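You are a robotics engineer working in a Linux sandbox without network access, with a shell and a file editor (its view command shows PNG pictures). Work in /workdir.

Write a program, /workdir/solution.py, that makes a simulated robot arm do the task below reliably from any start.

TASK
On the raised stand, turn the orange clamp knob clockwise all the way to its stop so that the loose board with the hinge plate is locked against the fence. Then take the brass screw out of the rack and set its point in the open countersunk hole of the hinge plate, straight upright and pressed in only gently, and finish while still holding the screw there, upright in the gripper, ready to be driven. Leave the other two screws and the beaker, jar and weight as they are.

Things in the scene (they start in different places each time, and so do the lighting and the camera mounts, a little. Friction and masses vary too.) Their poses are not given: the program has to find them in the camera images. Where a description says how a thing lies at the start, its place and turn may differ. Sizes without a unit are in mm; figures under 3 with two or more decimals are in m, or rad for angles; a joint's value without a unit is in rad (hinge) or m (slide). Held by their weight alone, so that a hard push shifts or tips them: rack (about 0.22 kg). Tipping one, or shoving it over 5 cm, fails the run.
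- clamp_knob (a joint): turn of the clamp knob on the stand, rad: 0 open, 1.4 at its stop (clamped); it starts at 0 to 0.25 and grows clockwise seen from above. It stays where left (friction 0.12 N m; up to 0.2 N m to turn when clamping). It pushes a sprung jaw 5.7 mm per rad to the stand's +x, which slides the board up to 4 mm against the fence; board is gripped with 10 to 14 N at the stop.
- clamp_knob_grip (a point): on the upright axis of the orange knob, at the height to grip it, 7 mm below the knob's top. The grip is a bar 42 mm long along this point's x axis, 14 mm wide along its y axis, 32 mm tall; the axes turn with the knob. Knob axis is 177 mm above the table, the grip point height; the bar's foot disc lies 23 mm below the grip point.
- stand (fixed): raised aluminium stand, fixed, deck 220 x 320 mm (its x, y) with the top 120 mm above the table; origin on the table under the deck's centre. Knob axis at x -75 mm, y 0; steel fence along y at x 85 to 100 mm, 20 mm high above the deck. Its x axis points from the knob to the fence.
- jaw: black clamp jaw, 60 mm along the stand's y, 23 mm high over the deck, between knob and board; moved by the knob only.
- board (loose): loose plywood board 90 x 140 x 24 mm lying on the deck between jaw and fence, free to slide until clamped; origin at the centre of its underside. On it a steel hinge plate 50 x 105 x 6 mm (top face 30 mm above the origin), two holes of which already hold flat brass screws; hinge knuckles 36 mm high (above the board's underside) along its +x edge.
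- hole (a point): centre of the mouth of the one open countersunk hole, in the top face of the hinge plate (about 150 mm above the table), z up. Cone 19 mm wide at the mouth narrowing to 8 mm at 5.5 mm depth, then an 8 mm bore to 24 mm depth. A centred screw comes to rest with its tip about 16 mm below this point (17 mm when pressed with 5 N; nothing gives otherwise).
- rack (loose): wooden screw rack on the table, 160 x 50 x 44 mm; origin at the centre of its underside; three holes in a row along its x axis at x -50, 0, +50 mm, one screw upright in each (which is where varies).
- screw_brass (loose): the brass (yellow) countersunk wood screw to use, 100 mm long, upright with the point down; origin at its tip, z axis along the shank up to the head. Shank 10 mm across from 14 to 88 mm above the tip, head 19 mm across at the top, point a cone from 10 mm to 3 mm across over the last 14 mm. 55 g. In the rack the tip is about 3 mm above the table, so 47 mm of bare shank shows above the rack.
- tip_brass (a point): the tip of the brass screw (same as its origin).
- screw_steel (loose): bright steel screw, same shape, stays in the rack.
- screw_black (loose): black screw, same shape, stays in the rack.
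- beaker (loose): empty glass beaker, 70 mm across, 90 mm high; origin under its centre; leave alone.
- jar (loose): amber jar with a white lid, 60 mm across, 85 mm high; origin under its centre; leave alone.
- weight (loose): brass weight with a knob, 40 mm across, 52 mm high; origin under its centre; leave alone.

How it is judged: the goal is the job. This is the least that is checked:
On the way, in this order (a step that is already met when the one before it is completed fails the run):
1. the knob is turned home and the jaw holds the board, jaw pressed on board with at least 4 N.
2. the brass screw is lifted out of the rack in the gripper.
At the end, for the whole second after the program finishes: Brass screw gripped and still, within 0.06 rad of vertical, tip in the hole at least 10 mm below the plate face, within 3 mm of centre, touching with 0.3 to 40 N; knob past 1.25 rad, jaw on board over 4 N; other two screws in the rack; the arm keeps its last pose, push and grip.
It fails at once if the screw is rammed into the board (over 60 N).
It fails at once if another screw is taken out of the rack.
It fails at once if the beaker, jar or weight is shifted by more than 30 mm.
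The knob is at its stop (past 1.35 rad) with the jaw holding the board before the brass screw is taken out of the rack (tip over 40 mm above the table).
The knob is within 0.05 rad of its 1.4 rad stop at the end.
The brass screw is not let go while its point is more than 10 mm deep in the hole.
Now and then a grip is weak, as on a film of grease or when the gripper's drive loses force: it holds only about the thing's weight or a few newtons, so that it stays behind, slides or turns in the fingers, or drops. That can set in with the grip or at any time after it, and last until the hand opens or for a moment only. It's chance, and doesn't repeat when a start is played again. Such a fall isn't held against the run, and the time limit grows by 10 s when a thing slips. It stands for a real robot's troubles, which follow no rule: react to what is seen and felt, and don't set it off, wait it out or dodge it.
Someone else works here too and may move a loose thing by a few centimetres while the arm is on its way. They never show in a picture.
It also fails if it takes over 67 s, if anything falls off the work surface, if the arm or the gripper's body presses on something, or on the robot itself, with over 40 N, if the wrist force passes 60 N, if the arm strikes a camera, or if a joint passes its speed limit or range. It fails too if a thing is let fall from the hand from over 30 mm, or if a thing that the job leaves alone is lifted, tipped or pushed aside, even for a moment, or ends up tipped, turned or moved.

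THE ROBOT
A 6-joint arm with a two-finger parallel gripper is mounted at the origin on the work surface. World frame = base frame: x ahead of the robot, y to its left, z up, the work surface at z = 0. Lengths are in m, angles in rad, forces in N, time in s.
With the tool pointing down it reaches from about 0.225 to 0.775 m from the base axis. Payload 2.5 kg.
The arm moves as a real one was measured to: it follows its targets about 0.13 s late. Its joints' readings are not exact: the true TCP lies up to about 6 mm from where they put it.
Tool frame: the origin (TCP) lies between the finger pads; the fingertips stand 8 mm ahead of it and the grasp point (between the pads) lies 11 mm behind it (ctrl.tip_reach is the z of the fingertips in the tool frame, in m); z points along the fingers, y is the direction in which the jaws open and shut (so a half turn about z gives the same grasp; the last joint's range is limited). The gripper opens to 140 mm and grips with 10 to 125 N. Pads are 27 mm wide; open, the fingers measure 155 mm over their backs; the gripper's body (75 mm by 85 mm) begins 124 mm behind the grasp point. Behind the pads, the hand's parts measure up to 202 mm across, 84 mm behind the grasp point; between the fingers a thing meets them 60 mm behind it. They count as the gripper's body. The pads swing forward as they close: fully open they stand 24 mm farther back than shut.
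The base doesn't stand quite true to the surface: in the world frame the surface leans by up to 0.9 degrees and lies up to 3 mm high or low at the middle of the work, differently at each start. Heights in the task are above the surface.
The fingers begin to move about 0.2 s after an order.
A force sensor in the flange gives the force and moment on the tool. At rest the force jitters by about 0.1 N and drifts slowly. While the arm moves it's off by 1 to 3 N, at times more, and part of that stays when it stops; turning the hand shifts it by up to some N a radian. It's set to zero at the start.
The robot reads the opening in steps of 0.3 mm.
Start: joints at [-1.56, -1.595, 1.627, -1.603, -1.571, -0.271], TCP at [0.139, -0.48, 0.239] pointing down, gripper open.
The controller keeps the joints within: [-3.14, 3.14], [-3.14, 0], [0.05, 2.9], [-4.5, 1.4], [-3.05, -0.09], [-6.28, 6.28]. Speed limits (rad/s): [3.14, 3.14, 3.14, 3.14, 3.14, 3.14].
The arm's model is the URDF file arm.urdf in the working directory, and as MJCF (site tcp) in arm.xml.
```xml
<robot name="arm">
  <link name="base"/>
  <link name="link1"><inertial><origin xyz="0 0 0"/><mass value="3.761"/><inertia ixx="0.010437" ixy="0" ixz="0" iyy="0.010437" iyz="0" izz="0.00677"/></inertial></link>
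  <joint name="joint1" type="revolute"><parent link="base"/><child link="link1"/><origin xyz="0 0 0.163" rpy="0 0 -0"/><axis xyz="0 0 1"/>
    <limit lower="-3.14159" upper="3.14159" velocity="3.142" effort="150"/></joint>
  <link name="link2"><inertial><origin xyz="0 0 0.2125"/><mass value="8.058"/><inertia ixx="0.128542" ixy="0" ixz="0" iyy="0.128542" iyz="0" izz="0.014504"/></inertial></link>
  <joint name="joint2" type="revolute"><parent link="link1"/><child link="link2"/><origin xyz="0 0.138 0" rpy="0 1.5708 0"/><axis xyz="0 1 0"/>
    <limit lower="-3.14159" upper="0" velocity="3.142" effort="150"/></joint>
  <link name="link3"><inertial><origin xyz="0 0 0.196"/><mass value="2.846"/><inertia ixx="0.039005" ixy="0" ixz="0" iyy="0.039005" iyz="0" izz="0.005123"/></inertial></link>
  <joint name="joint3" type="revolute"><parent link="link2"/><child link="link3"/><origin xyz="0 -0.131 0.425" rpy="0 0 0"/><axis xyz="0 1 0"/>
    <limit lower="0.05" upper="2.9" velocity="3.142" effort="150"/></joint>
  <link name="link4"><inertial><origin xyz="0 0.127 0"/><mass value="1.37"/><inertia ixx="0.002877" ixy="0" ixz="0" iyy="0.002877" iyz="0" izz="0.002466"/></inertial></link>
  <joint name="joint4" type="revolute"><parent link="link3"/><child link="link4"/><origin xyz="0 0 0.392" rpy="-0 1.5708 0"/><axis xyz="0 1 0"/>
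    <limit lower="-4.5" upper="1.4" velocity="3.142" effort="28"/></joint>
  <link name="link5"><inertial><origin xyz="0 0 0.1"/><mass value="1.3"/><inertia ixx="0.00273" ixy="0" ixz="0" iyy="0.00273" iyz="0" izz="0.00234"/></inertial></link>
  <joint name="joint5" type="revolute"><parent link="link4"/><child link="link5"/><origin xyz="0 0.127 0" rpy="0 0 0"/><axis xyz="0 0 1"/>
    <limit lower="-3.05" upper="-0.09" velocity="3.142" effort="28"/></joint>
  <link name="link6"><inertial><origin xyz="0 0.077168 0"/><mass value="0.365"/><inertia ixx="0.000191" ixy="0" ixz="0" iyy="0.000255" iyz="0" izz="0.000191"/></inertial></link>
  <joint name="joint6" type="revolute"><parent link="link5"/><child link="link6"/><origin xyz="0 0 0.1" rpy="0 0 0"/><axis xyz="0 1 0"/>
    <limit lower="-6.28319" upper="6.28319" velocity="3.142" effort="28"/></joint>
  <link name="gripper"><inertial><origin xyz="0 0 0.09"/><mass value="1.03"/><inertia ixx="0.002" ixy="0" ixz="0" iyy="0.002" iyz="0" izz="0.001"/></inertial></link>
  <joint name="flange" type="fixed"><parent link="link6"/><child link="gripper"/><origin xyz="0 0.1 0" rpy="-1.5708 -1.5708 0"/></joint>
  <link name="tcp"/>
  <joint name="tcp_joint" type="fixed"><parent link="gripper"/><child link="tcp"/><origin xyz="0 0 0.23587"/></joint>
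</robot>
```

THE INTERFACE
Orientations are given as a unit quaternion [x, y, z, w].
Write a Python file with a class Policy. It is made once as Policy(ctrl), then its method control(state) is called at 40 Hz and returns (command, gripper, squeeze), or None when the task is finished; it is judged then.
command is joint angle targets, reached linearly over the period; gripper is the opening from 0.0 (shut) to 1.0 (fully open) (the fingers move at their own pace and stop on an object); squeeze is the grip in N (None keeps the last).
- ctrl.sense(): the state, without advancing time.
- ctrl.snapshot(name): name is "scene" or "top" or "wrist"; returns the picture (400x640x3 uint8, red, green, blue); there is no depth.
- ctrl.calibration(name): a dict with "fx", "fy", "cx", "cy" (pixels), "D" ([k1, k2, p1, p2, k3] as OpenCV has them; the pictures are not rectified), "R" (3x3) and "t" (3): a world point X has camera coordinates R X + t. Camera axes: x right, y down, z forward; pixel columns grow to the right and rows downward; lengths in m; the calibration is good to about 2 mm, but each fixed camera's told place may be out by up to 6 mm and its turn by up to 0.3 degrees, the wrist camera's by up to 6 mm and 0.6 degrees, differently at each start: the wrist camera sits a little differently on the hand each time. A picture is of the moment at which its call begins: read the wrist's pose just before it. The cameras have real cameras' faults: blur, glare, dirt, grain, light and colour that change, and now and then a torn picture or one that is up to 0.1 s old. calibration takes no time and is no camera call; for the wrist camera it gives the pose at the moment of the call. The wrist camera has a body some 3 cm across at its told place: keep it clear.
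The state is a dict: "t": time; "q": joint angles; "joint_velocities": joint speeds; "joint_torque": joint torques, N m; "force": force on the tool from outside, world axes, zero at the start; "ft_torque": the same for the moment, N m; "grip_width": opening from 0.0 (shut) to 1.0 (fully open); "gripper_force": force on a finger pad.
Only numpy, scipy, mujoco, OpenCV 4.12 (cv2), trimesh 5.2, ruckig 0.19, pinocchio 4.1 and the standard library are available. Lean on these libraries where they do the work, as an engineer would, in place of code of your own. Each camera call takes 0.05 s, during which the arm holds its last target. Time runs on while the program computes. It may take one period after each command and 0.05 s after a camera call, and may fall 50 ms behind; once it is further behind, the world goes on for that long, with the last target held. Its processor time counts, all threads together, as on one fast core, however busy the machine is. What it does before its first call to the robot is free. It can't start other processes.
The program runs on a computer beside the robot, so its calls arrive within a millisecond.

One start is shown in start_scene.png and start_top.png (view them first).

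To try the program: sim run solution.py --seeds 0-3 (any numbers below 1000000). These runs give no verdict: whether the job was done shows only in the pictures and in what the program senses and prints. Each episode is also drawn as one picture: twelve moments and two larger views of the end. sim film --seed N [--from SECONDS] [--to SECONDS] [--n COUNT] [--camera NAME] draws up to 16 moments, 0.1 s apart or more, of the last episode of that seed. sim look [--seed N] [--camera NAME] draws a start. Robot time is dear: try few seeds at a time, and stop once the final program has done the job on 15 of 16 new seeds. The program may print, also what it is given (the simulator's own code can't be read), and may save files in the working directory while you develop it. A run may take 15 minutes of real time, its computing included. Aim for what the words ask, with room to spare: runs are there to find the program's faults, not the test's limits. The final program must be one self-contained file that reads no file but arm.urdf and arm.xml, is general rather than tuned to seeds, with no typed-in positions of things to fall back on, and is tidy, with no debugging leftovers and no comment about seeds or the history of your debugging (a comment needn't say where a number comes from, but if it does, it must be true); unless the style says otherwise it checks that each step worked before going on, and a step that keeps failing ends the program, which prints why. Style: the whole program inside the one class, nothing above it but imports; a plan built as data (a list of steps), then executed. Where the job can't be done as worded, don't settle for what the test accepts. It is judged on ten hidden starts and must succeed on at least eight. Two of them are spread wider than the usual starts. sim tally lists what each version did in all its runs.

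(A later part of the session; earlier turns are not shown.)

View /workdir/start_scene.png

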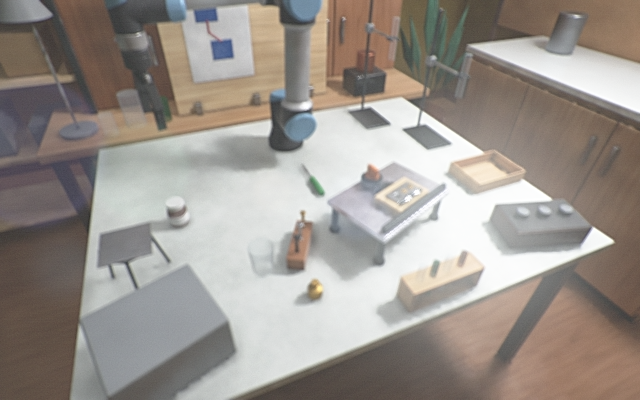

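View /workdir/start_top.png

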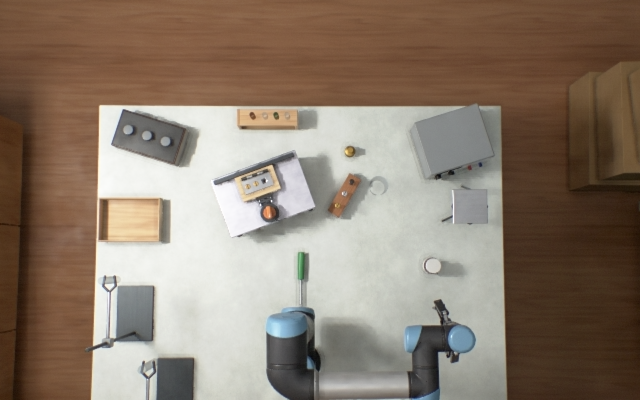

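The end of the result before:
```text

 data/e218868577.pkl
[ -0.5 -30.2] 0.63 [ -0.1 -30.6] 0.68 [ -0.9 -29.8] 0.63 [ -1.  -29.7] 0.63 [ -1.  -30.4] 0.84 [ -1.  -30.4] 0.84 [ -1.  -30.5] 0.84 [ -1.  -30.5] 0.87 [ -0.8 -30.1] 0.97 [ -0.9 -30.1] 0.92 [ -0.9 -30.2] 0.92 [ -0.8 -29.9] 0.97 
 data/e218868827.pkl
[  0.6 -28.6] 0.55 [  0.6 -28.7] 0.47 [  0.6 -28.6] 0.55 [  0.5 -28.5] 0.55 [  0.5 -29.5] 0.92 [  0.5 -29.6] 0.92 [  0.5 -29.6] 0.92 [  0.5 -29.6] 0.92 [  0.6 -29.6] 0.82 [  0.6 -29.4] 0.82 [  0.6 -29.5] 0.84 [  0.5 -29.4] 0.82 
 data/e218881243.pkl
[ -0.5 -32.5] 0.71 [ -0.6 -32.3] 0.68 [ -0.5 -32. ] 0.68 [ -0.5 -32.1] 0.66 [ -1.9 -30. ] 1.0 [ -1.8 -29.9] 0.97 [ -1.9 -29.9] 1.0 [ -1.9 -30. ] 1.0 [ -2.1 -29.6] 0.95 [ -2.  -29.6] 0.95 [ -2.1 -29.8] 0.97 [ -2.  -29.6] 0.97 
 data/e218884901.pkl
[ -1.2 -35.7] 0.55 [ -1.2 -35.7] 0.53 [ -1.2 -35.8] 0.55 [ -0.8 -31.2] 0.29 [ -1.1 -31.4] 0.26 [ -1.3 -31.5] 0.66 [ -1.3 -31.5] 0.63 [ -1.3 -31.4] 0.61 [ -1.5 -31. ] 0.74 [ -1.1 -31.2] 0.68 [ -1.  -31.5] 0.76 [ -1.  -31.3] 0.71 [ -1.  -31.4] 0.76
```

```bash
cd /workdir; cat > dev/drop.txt <<'E'

Mid = Policy
class Policy(Mid):
    t0 = None
    def carry_screw(self):
        if self.t0 is None:
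            self.t0 = self.state['t'] + (time.time() * 1000 % 1) * 0.6; self.dbg('inject at', self.t0)
        yield from super().carry_screw()
    def control(self, st):
        r = super().control(st)
        if r is not None and self.t0 and 0 < st['t'] - self.t0 < 0.3: r = (r[0], 0.2, r[2])
        return r
E
cat dev/run.py dev/drop.txt > dev/drop.py; sim run dev/drop.py --seeds 12-15 > out.txt; grep -vE ' (board|knob|rack|head|heldhead) \[|>>' out.txt
```

```text
seed 12: ran (63.28 s, 1.07 s of it while the program computed)
  peaks (forces smoothed over 0.04 s; joint_speed as a share of its limit): {'wrist_N': 34.22, 'joint_speed': 0.68}
  printed:
    0.00 bench [0.554 0.258 0.15  0.   ] [0.674  0.252  0.15   0.1963] [ 0.56   -0.174   0.044   0.1963] [0.1852 0.5482] 0.9165
    4.48 mount [-0.0028  0.0004  0.    ]
    6.92 grip 0.0122 31.8736
    8.97 stop 1.4337 [-2.7435  0.4234  0.0296 -0.5439 -0.2266  0.5723] 0.0122 32.1125
    11.21 clamp 1.42 0.1151 -0.0222
    16.88 grip 0.0157 48.6373
    18.68 inject at 18.9452
    19.6 s, carry_screw: the screw fell out of the fingers
    22.51 bench [0.554 0.258 0.15  0.   ] [0.674  0.258  0.15   0.1963] [ 0.56   -0.174   0.044   0.1963] [0.182  0.5183] 0.9235
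    22.51 fallen [0.6457 0.0772 0.006  1.2566 0.7704] [0.7177 0.2892 0.1282 1.7279 0.6117]
    24.68 lying [0.6427 0.0692 0.006  4.4832] 0.9046
    24.76 lying [0.6427 0.0692 0.006  4.4832] 0.9028
    28.2 s, grip_screw: the hand met something on its way
    30.98 bench [0.554 0.258 0.15  0.   ] [0.674  0.258  0.15   0.1963] [ 0.56   -0.174   0.044   0.1963] [0.1809 0.5265] 0.9226
    30.98 fallen [0.6482 0.0853 0.0071 1.2566 0.7785] [0.7162 0.2933 0.1282 1.7279 0.6041]
    33.08 lying [0.6422 0.0658 0.0071 4.4832] 0.8838
    33.16 lying [0.6422 0.0658 0.0071 4.4832] 0.8842
    36.6 s, grip_screw: the hand met something on its way
    39.41 bench [0.554 0.258 0.15  0.   ] [0.674  0.258  0.15   0.1963] [ 0.56   -0.174   0.044   0.1963] [0.1822 0.526 ] 0.9221
    39.41 fallen [0.6488 0.0853 0.0076 1.2566 0.7655] [0.7168 0.2933 0.1282 1.7279 0.6237]
    41.52 lying [0.6418 0.0658 0.0076 4.4832] 0.8804
    41.59 lying [0.6418 0.0643 0.0076 4.4832] 0.8794
    41.67 lying [0.6418 0.0643 0.0076 4.4832] 0.8797
    45.2 s, grip_screw: the hand met something on its way
    47.92 bench [0.554 0.258 0.15  0.   ] [0.674  0.258  0.15   0.1963] [ 0.56   -0.174   0.044   0.1963] [0.1829 0.5223] 0.9211
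    47.92 fallen [0.6456 0.0772 0.0072 1.2566 0.7725] [0.7176 0.2892 0.1282 1.7279 0.6098]
    49.99 lying [0.6426 0.0692 0.0072 4.4832] 0.9021
    50.07 lying [0.6426 0.0682 0.0072 4.4832] 0.9006
    53.5 s, grip_screw: the hand met something on its way
    56.29 bench [0.554 0.258 0.15  0.   ] [0.674  0.258  0.15   0.1963] [ 0.56   -0.174   0.044   0.1963] [0.1824 0.5223] 0.9228
    56.29 fallen [0.6482 0.0853 0.0071 1.2566 0.7812] [0.7162 0.2933 0.1282 1.7279 0.6054]
    58.42 lying [0.6422 0.0658 0.0071 4.4832] 0.8849
    58.50 lying [0.6422 0.0658 0.0071 4.4832] 0.8841
    62.0 s, grip_screw: the hand met something on its way
    Stopping: grip_screw failed 5 times.
    data/e219516621.pkl
seed 13: ran (42.92 s, 0.37 s of it while the program computed)
  peaks (forces smoothed over 0.04 s; joint_speed as a share of its limit): {'wrist_N': 12.7, 'joint_speed': 0.7}
  printed:
    0.00 bench [0.44  0.174 0.15  0.   ] [0.542  0.222  0.15   0.1963] [ 0.602 -0.204  0.044  0.589] [0.1937 0.7876] 0.8853
    4.27 mount [-0.0017 -0.0052  0.    ]
    6.62 grip 0.0122 31.2566
    8.74 stop 1.4446 [-0.332   5.8105 -1.2236  0.6826 -0.8166  0.5323] 0.0122 33.3248
    10.92 clamp 1.42 0.1156 0.0349
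    16.67 grip 0.0157 48.5322
    18.49 inject at 18.9965
    19.6 s, carry_screw: the screw fell out of the fingers
    22.54 bench [0.44  0.174 0.15  0.   ] [0.548  0.222  0.15   0.1963] [ 0.602 -0.204  0.044  0.589] [0.2324 0.7943] 0.8725
    22.54 fallen [ 0.5439 -0.1357 -0.0033  1.0996  0.8234] [0.5919 0.2163 0.1272 1.7279 0.6288]
    24.24 lying [ 0.5319 -0.1477 -0.0033  4.1962] 0.9605
    24.32 lying [ 0.5319 -0.1477 -0.0033  4.1962] 0.9603
    29.77 touch -0.0038 -0.0103
    30.52 grip 0.0054 51.785
    41.42 seat 13.0 0.0207 [0.0235 0.3058 4.2652] [-0.0048  0.0014 -0.0329  0.      0.    ] 1.0678 0.0054 51.9448
    Done: the screw is held in the hole, pressed with 4.2 N.
    data/e219444785.pkl
seed 14: ran (62.32 s, 0.57 s of it while the program computed)
  peaks (forces smoothed over 0.04 s; joint_speed as a share of its limit): {'wrist_N': 10.77, 'joint_speed': 0.78}
  printed:
    0.00 bench [0.554 0.126 0.15  0.   ] [0.656  0.174  0.15   0.3927] [ 0.62   -0.168   0.044   2.9452] [0.2209 0.7811] 0.931
    4.22 mount [ 0.001  -0.0018  0.    ]
    6.53 grip 0.0122 30.9473
    8.43 stop 1.4356 [-0.9184 -0.5642  0.2363 -0.0028 -0.279   0.4784] 0.0122 31.2009
    10.60 clamp 1.4 0.1152 0.0027
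    13.9 s, grip_screw: the brass screw is not under the hand
    17.8 s, grip_screw: the brass screw is not under the hand
    23.48 grip 0.0157 47.6442
    25.30 inject at 25.3812
    26.0 s, carry_screw: the screw fell out of the fingers
    28.95 bench [0.554 0.126 0.15  0.   ] [0.662  0.174  0.15   0.3927] [ 0.62   -0.168   0.044   2.9452] [0.3337 0.7712] 0.9291
    28.95 fallen [ 0.685  -0.0546  0.0038  1.885   0.8082] [0.645  0.2374 0.1243 0.4712 0.6092]
    31.27 lying [ 0.6925 -0.0686  0.0038  5.0715] 0.9661
    31.35 lying [ 0.6925 -0.0686  0.0038  5.0715] 0.9659
    35.83 touch 0.0134 -0.0032
    36.58 grip 0.0 0.0
    37.1 s, grip_screw: the fingers did not close firmly on the screw's shank
    40.98 bench [0.554 0.126 0.15  0.   ] [0.662  0.174  0.15   0.3927] [ 0.62   -0.168   0.044   2.9452] [0.3185 0.7682] 0.9304
    40.98 fallen [ 0.6857 -0.055   0.0029  1.885   0.7945] [0.6417 0.237  0.1243 0.4712 0.6161]
    43.29 lying [ 0.6922 -0.069   0.0029  5.0715] 0.9659
    43.37 lying [ 0.6922 -0.069   0.0029  5.0715] 0.965
    47.84 touch 0.0128 -0.0041
    48.59 grip 0.0 0.0
    49.1 s, grip_screw: the fingers did not close firmly on the screw's shank
    52.97 bench [0.554 0.126 0.15  0.   ] [0.662  0.174  0.15   0.3927] [ 0.62   -0.168   0.044   2.9452] [0.3311 0.7726] 0.9319
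    52.97 fallen [ 0.6843 -0.0506  0.003   1.885   0.8198] [0.6443 0.2374 0.1243 0.4712 0.606 ]
    55.19 lying [ 0.6923 -0.0691  0.003   5.0715] 0.9625
    55.27 lying [ 0.6923 -0.0691  0.003   5.0715] 0.9647
    59.77 touch 0.0127 -0.004
    60.52 grip 0.0 0.0
    61.0 s, grip_screw: the fingers did not close firmly on the screw's shank
    Stopping: grip_screw failed 5 times.
    data/e219516734.pkl
seed 15: ran (42.08 s, 0.58 s of it while the program computed)
  peaks (forces smoothed over 0.04 s; joint_speed as a share of its limit): {'wrist_N': 14.41, 'joint_speed': 0.72}
  printed:
    0.00 bench [0.41  0.204 0.15  0.   ] [ 0.512   0.15    0.15   -0.1963] [ 0.608  -0.15    0.044   0.7854] [0.2552 0.7224] 0.9306
    4.43 mount [0.0003 0.0052 0.    ]
    6.73 grip 0.0122 31.1829
    8.73 stop 1.4396 [-0.4194 -2.1323  3.6015 -0.5631  1.6778  0.5702] 0.0122 32.3882
    10.91 clamp 1.39 0.1155 -0.0282
    16.51 grip 0.0157 48.5714
    18.33 inject at 18.7421
    19.4 s, carry_screw: the screw fell out of the fingers
    22.08 bench [0.41  0.204 0.15  0.   ] [ 0.512   0.15    0.15   -0.1963] [ 0.608  -0.15    0.044   0.7854] [0.2457 0.7447] 0.9305
    22.08 fallen [0.6259 0.1085 0.0018 0.3142 0.7022] [0.5259 0.2125 0.1281 2.8274 0.6005]
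    24.36 lying [0.6029 0.089  0.0018 3.5008] 0.8965
    24.43 lying [0.6029 0.089  0.0018 3.5008] 0.8964
    30.41 touch -0.0047 -0.0052
    31.16 grip 0.0054 51.744
    40.58 seat 13.0 0.0164 [-0.0374  2.6354  3.9334] [ 0.      0.0022 -0.0286  0.      0.    ] 1.0678 0.0054 53.0402
    Done: the screw is held in the hole, pressed with 4.0 N.
    data/e219429156.pkl
seed 12 drawn, picture: /workdir/pics/film_12_12.png
seed 13 drawn, picture: /workdir/pics/film_12_13.png
seed 14 drawn, picture: /workdir/pics/film_12_14.png
seed 15 drawn, picture: /workdir/pics/film_12_15.png
4 run
```

```bash
cd /workdir; sed -n '/^seed 14: /,/^seed 15:/p' out.txt | awk '$1>11 && $1<24'; cat > dev/t5.py <<'E'
from lib import *
I=[]
for f,ts in (('219516621',(22.5,24.7)),('219444785',(24.3,35)),('219516734',(12,13.8,17.7,31.3,28.9)),('219429156',(22,24.4,35))):
    L,P,_=load(f'data/e{f}.pkl')
    for t in ts:I.append(min(P,key=lambda c:abs(c['time']-t))['img'])
mont(I,3)
E
python dev/t5.py; python dev/log.py data/e219516734.pkl 34.8 36.3 3;python dev/log.py data/e219444785.pkl 29 30 3; python dev/log.py data/e219429156.pkl 36.5 41 8
```

View /workdir/m.png

View /workdir/pics/film_12_13.png

```text
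    12.03 rack [ 0.623  -0.174   0.044   2.9452] 0.8834 [ 0.6244 -0.1748  0.0408  2.962 ] 1.0
    12.03 head [0.2405 0.8393 0.056  0.0088 0.0331 0.0296]
    12.03 head [ 0.6733 -0.1828  0.0998  2.962 ] 0.9688
    12.10 rack [ 0.6244 -0.1748  0.0408  2.962 ] 0.9007 [ 0.6244 -0.1748  0.0408  2.9615] 1.0
    12.10 head [ 0.2443  0.8672  0.0491 -0.0349  0.0438  0.072 ]
    12.10 head [ 0.6734 -0.1829  0.0998  2.9615] 0.9062
    12.10 >> grip_screw
    13.80 rack [ 0.6214 -0.1748  0.0408  2.9615] 0.8496 [ 0.6212 -0.175   0.0402  2.9638] 0.47
    13.88 rack [ 0.6214 -0.1748  0.0408  2.9615] 0.8497 [ 0.6212 -0.175   0.0403  2.9638] 0.49
    13.95 rack [ 0.6214 -0.1748  0.0408  2.9615] 0.8453 [ 0.6212 -0.175   0.0402  2.9638] 0.45
    13.9 s, grip_screw: the brass screw is not under the hand
    13.95 >> locate_screw
    15.78 rack [ 0.6244 -0.1748  0.0408  2.9615] 0.8946 [ 0.6256 -0.1755  0.04    2.9623] 1.0
    15.78 head [0.2437 0.8244 0.0507 0.0984 0.0537 0.2092]
    15.78 head [ 0.6747 -0.1832  0.099   2.9623] 0.9688
    15.85 rack [ 0.6256 -0.1755  0.04    2.9623] 0.8993 [ 0.6257 -0.1754  0.0404  2.9614] 1.0
    15.85 head [0.247  0.8095 0.0503 0.0736 0.0514 0.1975]
    15.85 head [ 0.6746 -0.1829  0.0994  2.9614] 0.8438
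    15.85 >> grip_screw
    17.68 rack [ 0.6227 -0.1754  0.0404  2.9614] 0.8517 [ 0.6213 -0.175   0.0403  2.9649] 0.47
    17.75 rack [ 0.6227 -0.1754  0.0404  2.9614] 0.8498 [ 0.6213 -0.1751  0.0404  2.964 ] 0.45
    17.82 rack [ 0.6227 -0.1754  0.0404  2.9614] 0.8501 [ 0.6212 -0.1751  0.0403  2.965 ] 0.43
    17.8 s, grip_screw: the brass screw is not under the hand
    17.82 >> locate_screw
    19.48 rack [ 0.6227 -0.1754  0.0404  2.9614] 0.8881 [ 0.6228 -0.1746  0.0401  2.9625] 0.61
    19.48 head [0.2343 0.8767 0.0335 0.0118 0.0339 0.2338]
    19.48 head [ 0.672  -0.1826  0.0991  2.9625] 0.9062
    19.55 rack [ 0.6228 -0.1746  0.0401  2.9625] 0.8925 [ 0.6228 -0.1747  0.0404  2.9618] 0.61
    19.55 head [0.238  0.8757 0.0308 0.0539 0.0352 0.2034]
    19.55 head [ 0.6719 -0.1827  0.0994  2.9618] 0.9688
    19.55 >> grip_screw
    21.18 rack [ 0.6228 -0.1747  0.0404  2.9618] 0.8435 [ 0.6213 -0.175   0.0405  2.9649] 0.64
    21.18 head [ 0.2361  0.8558 -0.0213 -0.0367  0.0133 -0.0148]
    21.18 head [ 0.67   -0.1835  0.0995  2.9649] 0.625
    21.25 rack [ 0.6213 -0.175   0.0405  2.9649] 0.8501 [ 0.6213 -0.1749  0.0403  2.9645] 0.69
    21.25 head [ 0.2368  0.8608 -0.0155 -0.0498  0.0022  0.0415]
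    21.25 head [ 0.6701 -0.1835  0.0993  2.9645] 0.5938
    22.85 rack [ 0.6213 -0.1749  0.0403  2.9645] 0.829 [ 0.6211 -0.1749  0.0411  2.964 ] 0.65
    22.93 rack [ 0.6213 -0.1749  0.0403  2.9645] 0.8278 [ 0.621  -0.1748  0.0408  2.9631] 0.67
    23.48 grip 0.0157 47.6442
    23.48 >> lift_screw
34.80 cmd 689.9 -61.8 42.4 -1.212 | 689.9 -61.8 47.0 | F 0.05 -1.06 0.64 M 0.778 0.289 -0.005 | w 32.0 g 0.0 q6 1.076
34.88 cmd 689.9 -61.8 39.4 -1.212 | 689.9 -61.8 44.0 | F 0.11 0.16 0.59 M 0.807 0.299 -0.004 | w 32.0 g 0.0 q6 1.076
34.95 cmd 689.9 -61.8 36.4 -1.212 | 689.9 -61.8 41.1 | F -0.04 -0.24 0.40 M 0.799 0.286 0.007 | w 32.0 g 0.0 q6 1.076
35.02 cmd 689.9 -61.8 33.4 -1.212 | 689.9 -61.8 38.1 | F -0.12 0.44 0.44 M 0.793 0.282 -0.008 | w 32.0 g 0.0 q6 1.076
35.10 cmd 689.9 -61.8 30.4 -1.212 | 689.9 -61.8 35.1 | F -0.29 -0.05 0.45 M 0.781 0.298 -0.007 | w 32.0 g 0.0 q6 1.076
35.17 cmd 689.9 -61.8 27.6 -1.212 | 689.9 -61.8 32.1 | F 0.07 -0.78 0.42 M 0.797 0.275 -0.020 | w 32.0 g 0.0 q6 1.076
35.25 cmd 689.9 -61.8 26.9 -1.212 | 689.9 -61.8 29.3 | F 0.59 -0.05 -0.08 M 0.807 0.296 -0.005 | w 32.0 g 0.0 q6 1.076
35.33 cmd 689.9 -61.8 26.9 -1.212 | 690.0 -62.0 27.9 | F 1.55 -3.08 2.43 M -0.091 0.082 0.161 | w 32.0 g 0.0 q6 1.076
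35.40 cmd 689.9 -61.8 26.9 -1.212 | 690.1 -62.2 27.5 | F 1.65 -3.77 3.44 M -0.193 0.059 0.168 | w 32.0 g 0.0 q6 1.076
35.48 cmd 689.9 -61.8 26.9 -1.212 | 690.1 -62.3 27.4 | F 1.67 -3.99 3.52 M -0.234 0.056 0.161 | w 32.0 g 0.0 q6 1.076
35.55 cmd 689.9 -61.8 26.9 -1.212 | 690.2 -62.3 27.4 | F 1.72 -3.88 3.58 M -0.219 0.063 0.180 | w 32.0 g 0.0 q6 1.076
35.62 cmd 689.9 -61.8 26.4 -1.212 | 690.2 -62.3 27.4 | F 1.41 -3.92 3.75 M -0.233 0.079 0.171 | w 32.0 g 0.0 q6 1.076
35.70 cmd 689.9 -61.8 25.6 -1.212 | 690.2 -62.3 27.2 | F 2.29 -4.86 4.89 M -0.497 -0.027 0.220 | w 32.0 g 0.0 q6 1.076
35.77 cmd 689.9 -61.8 24.9 -1.212 | 690.4 -62.5 26.8 | F 2.64 -5.95 5.82 M -0.899 -0.157 0.320 | w 32.0 g 0.0 q6 1.076
35.85 cmd 689.9 -61.8 24.4 -1.212 | 690.4 -62.7 26.3 | F 2.80 -7.19 6.82 M -1.327 -0.271 0.432 | w 32.0 g 0.0 q6 1.076
35.92 cmd 689.9 -61.8 25.8 -1.212 | 690.5 -62.9 26.0 | F 3.48 -8.05 7.19 M -1.488 -0.407 0.491 | w 32.0 g 0.0 q6 1.076
36.00 cmd 689.9 -61.8 28.4 -1.212 | 690.3 -62.8 26.3 | F 2.79 -7.30 1.75 M -0.874 -0.318 0.413 | w 32.0 g 0.0 q6 1.076
36.08 cmd 689.9 -61.8 29.0 -1.212 | 690.0 -62.3 27.5 | F 0.82 -2.04 0.73 M 0.381 0.161 0.087 | w 32.0 g 0.0 q6 1.076
36.15 cmd 689.9 -61.8 29.0 -1.212 | 690.0 -61.9 28.5 | F 0.02 -0.36 0.37 M 0.763 0.270 0.011 | w 32.0 g 0.0 q6 1.076
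36.23 cmd 689.9 -61.8 29.0 -1.212 | 690.0 -61.8 28.9 | F 0.01 -0.20 0.19 M 0.785 0.295 0.005 | w 32.0 g 0.0 q6 1.076
36.30 cmd 689.9 -61.8 29.0 -1.212 | 690.0 -61.8 29.0 | F 0.34 0.18 0.14 M 0.789 0.299 -0.014 | w 27.8 g 0.0 q6 1.076
29.02 cmd 535.5 -141.3 15.5 -2.087 | 535.5 -141.3 16.7 | F 3.68 4.63 -1.13 M 0.765 -0.452 -0.026 | w 32.0 g 0.0 q6 1.870
29.09 cmd 535.5 -141.3 14.8 -2.087 | 535.5 -141.2 15.9 | F 3.64 4.39 -1.12 M 0.760 -0.450 -0.021 | w 32.0 g 0.0 q6 1.870
29.17 cmd 535.5 -141.3 14.0 -2.087 | 535.5 -141.3 15.2 | F 3.49 4.77 -1.07 M 0.757 -0.437 -0.020 | w 32.0 g 0.0 q6 1.870
29.24 cmd 535.5 -141.3 13.3 -2.087 | 535.5 -141.3 14.4 | F 3.18 4.84 -1.14 M 0.772 -0.450 -0.024 | w 32.0 g 0.0 q6 1.870
29.32 cmd 535.5 -141.3 12.5 -2.087 | 535.5 -141.3 13.7 | F 3.51 4.45 -1.50 M 0.761 -0.446 -0.021 | w 32.0 g 0.0 q6 1.870
29.39 cmd 535.5 -141.3 11.8 -2.087 | 535.5 -141.3 13.0 | F 3.63 4.61 -1.55 M 0.761 -0.449 -0.037 | w 32.0 g 0.0 q6 1.870
29.47 cmd 535.5 -141.3 11.0 -2.087 | 535.6 -141.3 12.2 | F 3.31 5.30 -1.46 M 0.764 -0.446 -0.007 | w 32.0 g 0.0 q6 1.870
29.54 cmd 535.5 -141.3 10.3 -2.087 | 535.5 -141.3 11.4 | F 3.50 4.59 -1.49 M 0.754 -0.443 -0.019 | w 32.0 g 0.0 q6 1.870
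29.62 cmd 535.5 -141.3 9.5 -2.087 | 535.6 -141.3 10.7 | F 3.60 4.69 -1.34 M 0.755 -0.439 -0.017 | w 32.0 g 0.0 q6 1.870
29.69 cmd 535.5 -141.3 8.8 -2.087 | 535.6 -141.3 9.9 | F 3.55 4.59 -1.15 M 0.766 -0.443 -0.021 | w 32.0 g 0.0 q6 1.870
29.77 cmd 535.5 -141.3 8.0 -2.087 | 535.6 -141.3 9.3 | F 2.52 6.55 5.00 M 0.548 0.326 -0.231 | w 32.0 g 3.0 q6 1.870
29.84 cmd 535.5 -141.3 8.7 -2.087 | 535.7 -141.4 9.1 | F 0.43 8.49 11.93 M 0.469 1.578 -0.645 | w 32.0 g 6.7 q6 1.869
29.92 cmd 535.5 -141.3 11.0 -2.087 | 535.6 -141.4 9.3 | F 1.24 6.99 5.49 M 0.580 0.750 -0.373 | w 32.0 g 3.4 q6 1.869
29.99 cmd 535.5 -141.3 11.8 -2.087 | 535.6 -141.3 10.2 | F 3.09 5.19 -0.74 M 0.770 -0.426 -0.007 | w 32.0 g 0.0 q6 1.870
36.51 cmd 516.7 107.9 222.4 -1.577 | 516.7 107.9 232.5 | F -0.31 -2.50 1.40 M -2.067 -0.044 -0.006 | w 5.4 g 51.8 q6 0.626
36.71 cmd 516.7 107.9 221.5 -1.577 | 516.6 107.9 222.1 | F 0.69 -1.92 2.28 M -2.018 -0.047 -0.016 | w 5.4 g 51.8 q6 0.626
36.91 cmd 516.7 107.9 221.5 -1.577 | 516.7 107.9 221.5 | F 0.49 -1.71 2.56 M -1.999 -0.040 -0.026 | w 5.4 g 51.8 q6 0.626
37.11 cmd 516.7 107.8 220.3 -1.577 | 516.7 107.8 221.3 | F 0.20 -1.61 2.91 M -1.984 -0.042 -0.008 | w 5.4 g 51.8 q6 0.626
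37.31 cmd 516.7 107.8 217.9 -1.577 | 516.7 107.8 219.3 | F 0.50 -1.96 2.32 M -1.993 -0.041 -0.017 | w 5.4 g 51.8 q6 0.626
37.51 cmd 516.7 107.9 215.5 -1.577 | 516.7 107.8 216.8 | F 0.98 -1.48 2.53 M -2.002 -0.039 0.007 | w 5.4 g 51.8 q6 0.626
37.71 cmd 516.7 107.9 213.1 -1.577 | 516.7 107.9 214.5 | F 0.96 -2.18 2.38 M -1.999 -0.024 -0.011 | w 5.4 g 51.8 q6 0.626
37.91 cmd 516.7 107.9 210.7 -1.577 | 516.7 107.9 212.1 | F 1.01 -1.95 2.68 M -1.999 -0.055 -0.015 | w 5.4 g 51.8 q6 0.626
38.11 cmd 516.7 108.0 208.3 -1.577 | 516.7 107.9 209.7 | F 0.79 -2.27 2.67 M -1.991 -0.048 -0.004 | w 5.4 g 51.8 q6 0.626
38.31 cmd 516.7 107.9 205.9 -1.577 | 516.7 107.9 207.2 | F 0.66 -1.94 2.41 M -1.985 -0.039 -0.023 | w 5.4 g 51.8 q6 0.626
38.51 cmd 516.7 108.0 203.5 -1.577 | 516.7 107.9 204.9 | F 0.50 -1.83 2.40 M -1.986 -0.029 -0.003 | w 5.4 g 51.8 q6 0.626
38.71 cmd 516.7 108.0 201.1 -1.577 | 516.7 108.0 202.4 | F -0.15 -2.00 2.78 M -1.980 -0.039 -0.029 | w 5.4 g 51.8 q6 0.626
38.91 cmd 516.7 107.9 198.7 -1.577 | 516.7 107.9 200.1 | F 0.49 -1.40 2.03 M -1.964 -0.035 -0.010 | w 5.4 g 51.8 q6 0.626
39.11 cmd 516.7 108.1 196.5 -1.577 | 516.7 108.0 197.7 | F 0.94 -1.54 2.84 M -1.992 -0.029 -0.014 | w 5.4 g 51.8 q6 0.626
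39.31 cmd 516.7 108.0 195.7 -1.577 | 516.7 108.0 196.2 | F 0.97 -1.49 2.33 M -2.012 -0.041 -0.021 | w 5.4 g 51.8 q6 0.626
39.51 cmd 516.7 108.0 194.9 -1.577 | 516.7 108.0 195.4 | F 0.72 -1.76 2.73 M -1.991 -0.058 -0.008 | w 5.4 g 51.8 q6 0.626
39.71 cmd 516.7 108.0 194.1 -1.577 | 516.7 108.0 194.6 | F 0.38 -1.93 3.27 M -1.757 -0.032 0.005 | w 5.4 g 52.0 q6 0.626
39.91 cmd 516.7 108.3 193.3 -1.577 | 516.8 108.1 193.8 | F 0.05 -1.99 4.40 M -1.359 -0.047 0.013 | w 5.4 g 52.2 q6 0.626
40.11 cmd 516.7 108.8 192.9 -1.577 | 516.8 108.5 193.3 | F 0.59 -2.59 6.04 M -0.892 -0.054 -0.001 | w 5.4 g 52.8 q6 0.627
40.31 cmd 516.7 109.7 192.9 -1.577 | 516.8 109.2 193.1 | F 0.60 -2.86 6.35 M -0.714 -0.037 -0.000 | w 5.4 g 53.0 q6 0.628
40.51 cmd 516.7 110.1 192.9 -1.577 | 516.9 110.0 193.1 | F 0.70 -3.03 6.26 M -0.705 -0.042 -0.012 | w 5.4 g 53.0 q6 0.629
40.71 cmd 516.7 110.1 192.9 -1.577 | 516.9 110.1 193.1 | F 0.65 -3.12 6.53 M -0.682 -0.026 0.006 | w 5.4 g 53.0 q6 0.629
```

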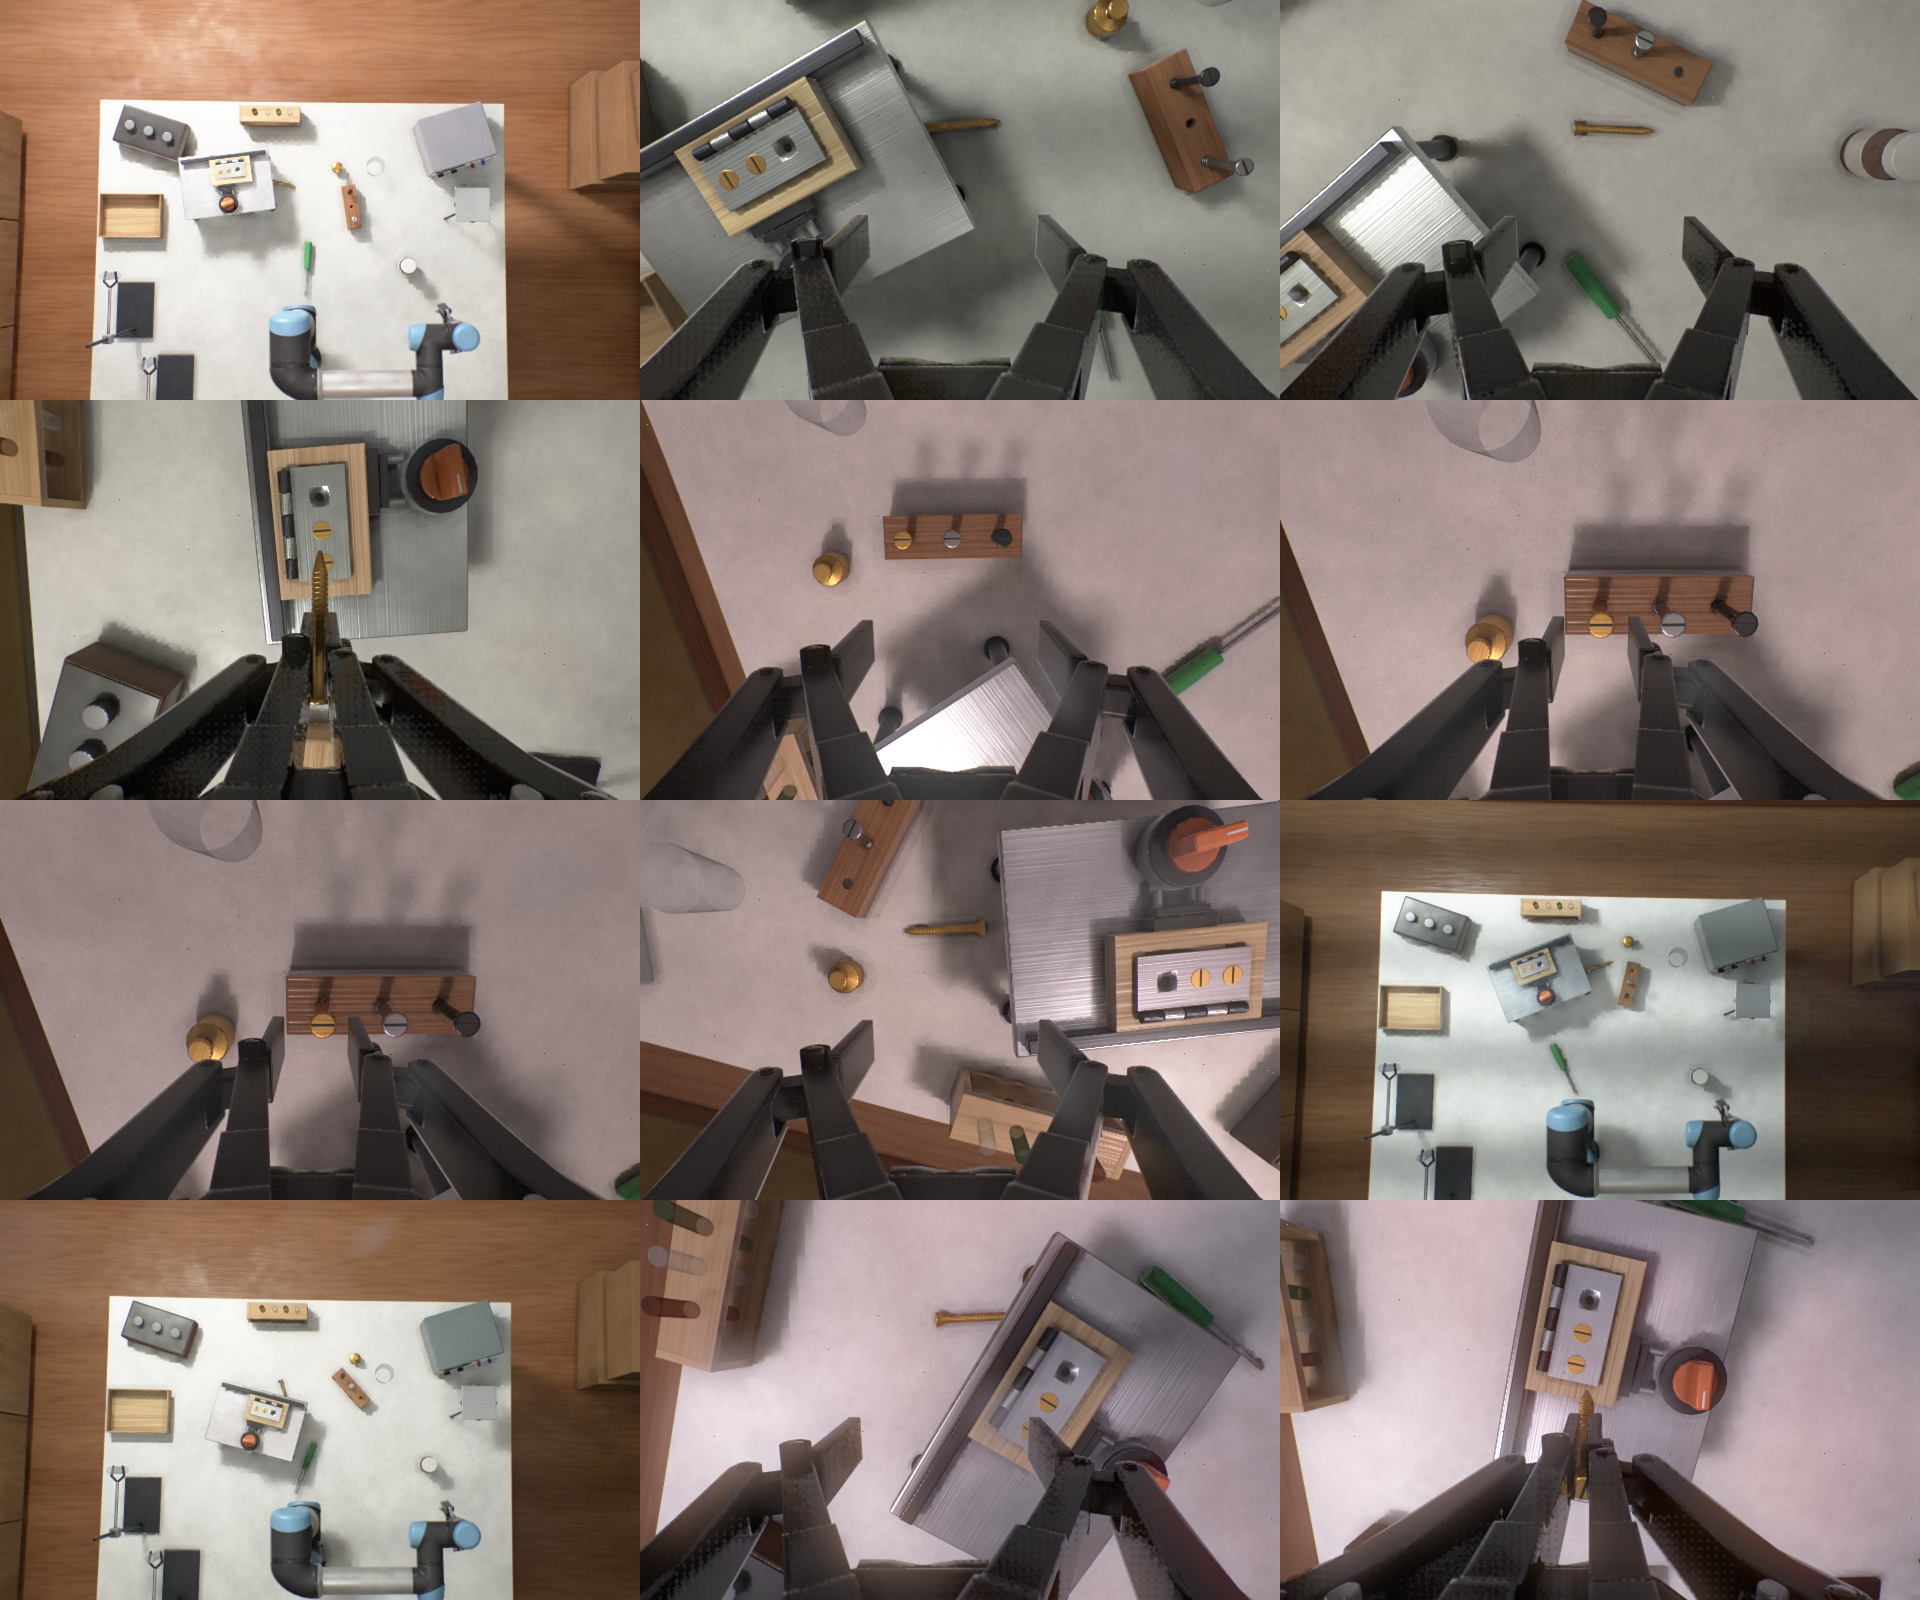

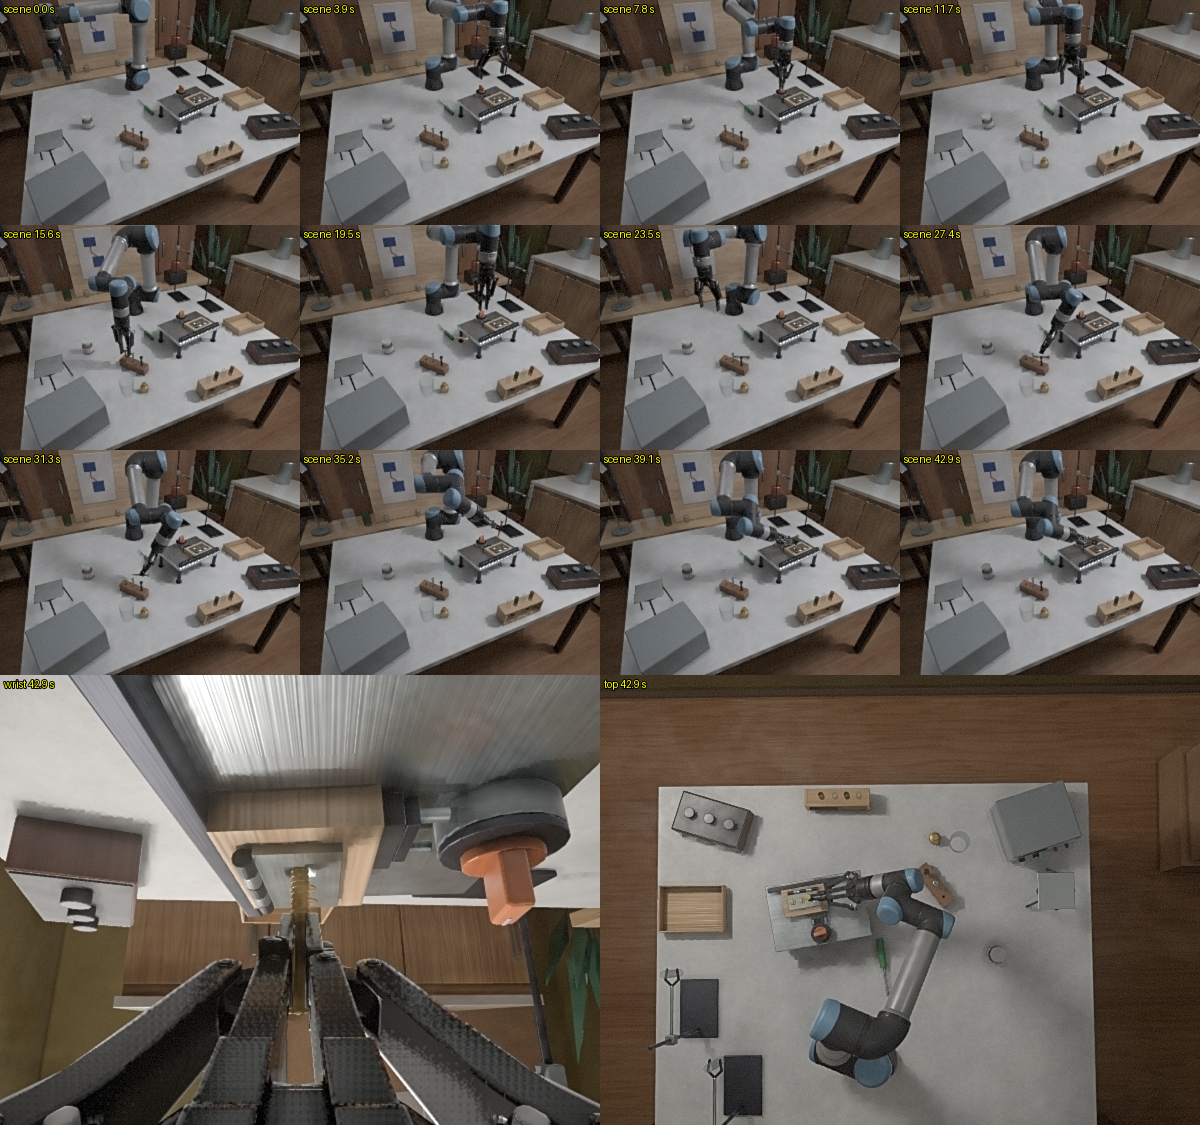

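```bash
cd /workdir; cat > dev/t6.py <<'E'
from lib import *
for f in files():
    L,P,_=load(f);on=np.flatnonzero(np.diff(1*(L[:,16]>10)))[:2]
    for i in on:
        d=L[i+3:i+7,9:15].mean(0)-L[i-8:i-3,9:15].mean(0)
        R=v.turn(L[i,4]);F=R.T@d[:3];M=R.T@d[3:]
        print(F,M,'lever',round(-M[1]/F[0],3),round(M[0]/F[1],3))
E
python dev/t6.py; python dev/log.py data/e219444785.pkl 38.5 42 8
```

```text
[-1.1499 -0.012   3.3129] [-0.1561  0.4985 -0.0815] lever 0.434 13.024
[-0.3838  1.4189 -3.2244] [ 0.6198  0.3022 -0.6172] lever 0.787 0.437
[-0.8068  1.2803  2.3755] [0.4071 0.245  0.0136] lever 0.304 0.318
[ 1.3844 -0.0135 -2.705 ] [ 0.2345 -0.3426 -0.8946] lever 0.248 -17.383
[-1.8051 -5.1166  4.7004] [-1.802   0.5884  0.1076] lever 0.326 0.352
[-9.9756  7.1256 -9.0621] [ 2.1705  3.3758 -0.9185] lever 0.338 0.305
[-1.6004 -2.3018  2.8243] [-0.7505  0.4948 -0.0427] lever 0.309 0.326
[-1.2216 -0.3461 -1.8182] [-0.0325  0.509  -0.6869] lever 0.417 0.094
[-1.2422 -1.17    3.3377] [-0.3422  0.3883 -0.1002] lever 0.313 0.292
[-3.2995  5.5485 -6.6982] [ 1.927   0.9641 -0.6952] lever 0.292 0.347
[-1.6309 -2.4951  3.3869] [-0.7058  0.5591  0.0434] lever 0.343 0.283
[-0.9957 -0.7303 -2.5294] [-0.3197  0.2835 -0.9098] lever 0.285 0.438
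[-0.4549  1.6226  2.1602] [ 0.5019  0.2381 -0.0244] lever 0.523 0.309
[ 0.6376  1.0909 -2.0084] [ 0.2409  0.0257 -0.736 ] lever -0.04 0.221
[-1.1998  1.9825  2.6421] [ 0.5597  0.3577 -0.0202] lever 0.298 0.282
[ 1.8279  0.4134 -2.5994] [-0.0414 -0.4729 -0.708 ] lever 0.259 -0.1
38.52 cmd 548.7 187.3 200.1 -1.454 | 548.9 187.1 200.9 | F -0.84 -5.43 0.21 M -1.074 0.353 0.641 | w 5.4 g 51.8 q6 0.696
38.72 cmd 547.7 187.5 198.7 -1.454 | 548.1 187.5 199.7 | F 0.12 -5.52 -0.73 M -1.463 0.168 0.428 | w 5.4 g 51.7 q6 0.696
38.92 cmd 547.0 187.5 197.7 -1.454 | 547.3 187.5 198.2 | F 0.86 -5.56 -1.55 M -1.579 0.036 0.259 | w 5.4 g 51.7 q6 0.695
39.12 cmd 546.6 187.5 196.9 -1.454 | 546.8 187.5 197.3 | F 1.12 -5.56 -1.67 M -1.644 -0.043 0.169 | w 5.4 g 51.6 q6 0.695
39.32 cmd 546.4 187.5 196.1 -1.454 | 546.5 187.5 196.5 | F 1.04 -5.51 -1.60 M -1.645 -0.084 0.137 | w 5.4 g 51.6 q6 0.695
39.52 cmd 546.2 187.5 195.3 -1.454 | 546.3 187.5 195.7 | F 0.62 -5.54 -1.36 M -1.630 -0.074 0.153 | w 5.4 g 51.6 q6 0.694
39.72 cmd 545.9 187.5 194.5 -1.454 | 546.0 187.5 194.9 | F 0.77 -5.43 -1.49 M -1.640 -0.072 0.141 | w 5.4 g 51.6 q6 0.694
39.92 cmd 545.7 187.5 193.7 -1.454 | 545.8 187.5 194.1 | F 1.05 -5.14 -1.80 M -1.638 -0.085 0.180 | w 5.4 g 51.6 q6 0.694
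40.12 cmd 545.5 187.6 192.9 -1.454 | 545.5 187.6 193.3 | F 0.98 -5.26 -1.56 M -1.637 -0.056 0.169 | w 5.4 g 51.6 q6 0.694
40.32 cmd 545.2 187.6 192.1 -1.454 | 545.3 187.6 192.5 | F 1.21 -5.36 -1.54 M -1.649 -0.066 0.167 | w 5.4 g 51.6 q6 0.694
40.52 cmd 545.0 187.5 191.3 -1.454 | 545.0 187.5 191.7 | F 0.58 -5.77 -1.84 M -1.626 -0.059 0.162 | w 5.4 g 51.6 q6 0.693
40.72 cmd 544.7 187.5 190.5 -1.454 | 544.8 187.5 190.9 | F 1.40 -5.42 -1.14 M -1.518 -0.046 0.147 | w 5.4 g 51.7 q6 0.693
40.92 cmd 544.4 187.8 189.8 -1.454 | 544.6 187.6 190.3 | F 1.50 -5.46 1.43 M -0.796 0.011 0.111 | w 5.4 g 51.8 q6 0.693
41.12 cmd 544.2 188.3 189.8 -1.454 | 544.5 188.1 190.1 | F 1.53 -5.87 2.74 M -0.458 0.008 0.069 | w 5.4 g 51.9 q6 0.694
41.32 cmd 544.1 188.6 189.8 -1.454 | 544.3 188.5 190.1 | F 1.80 -6.88 2.16 M -0.760 -0.091 -0.036 | w 5.4 g 51.9 q6 0.694
41.52 cmd 544.1 188.6 189.8 -1.454 | 544.3 188.6 190.1 | F 1.70 -6.97 1.95 M -0.789 -0.089 -0.037 | w 5.4 g 51.9 q6 0.695
```

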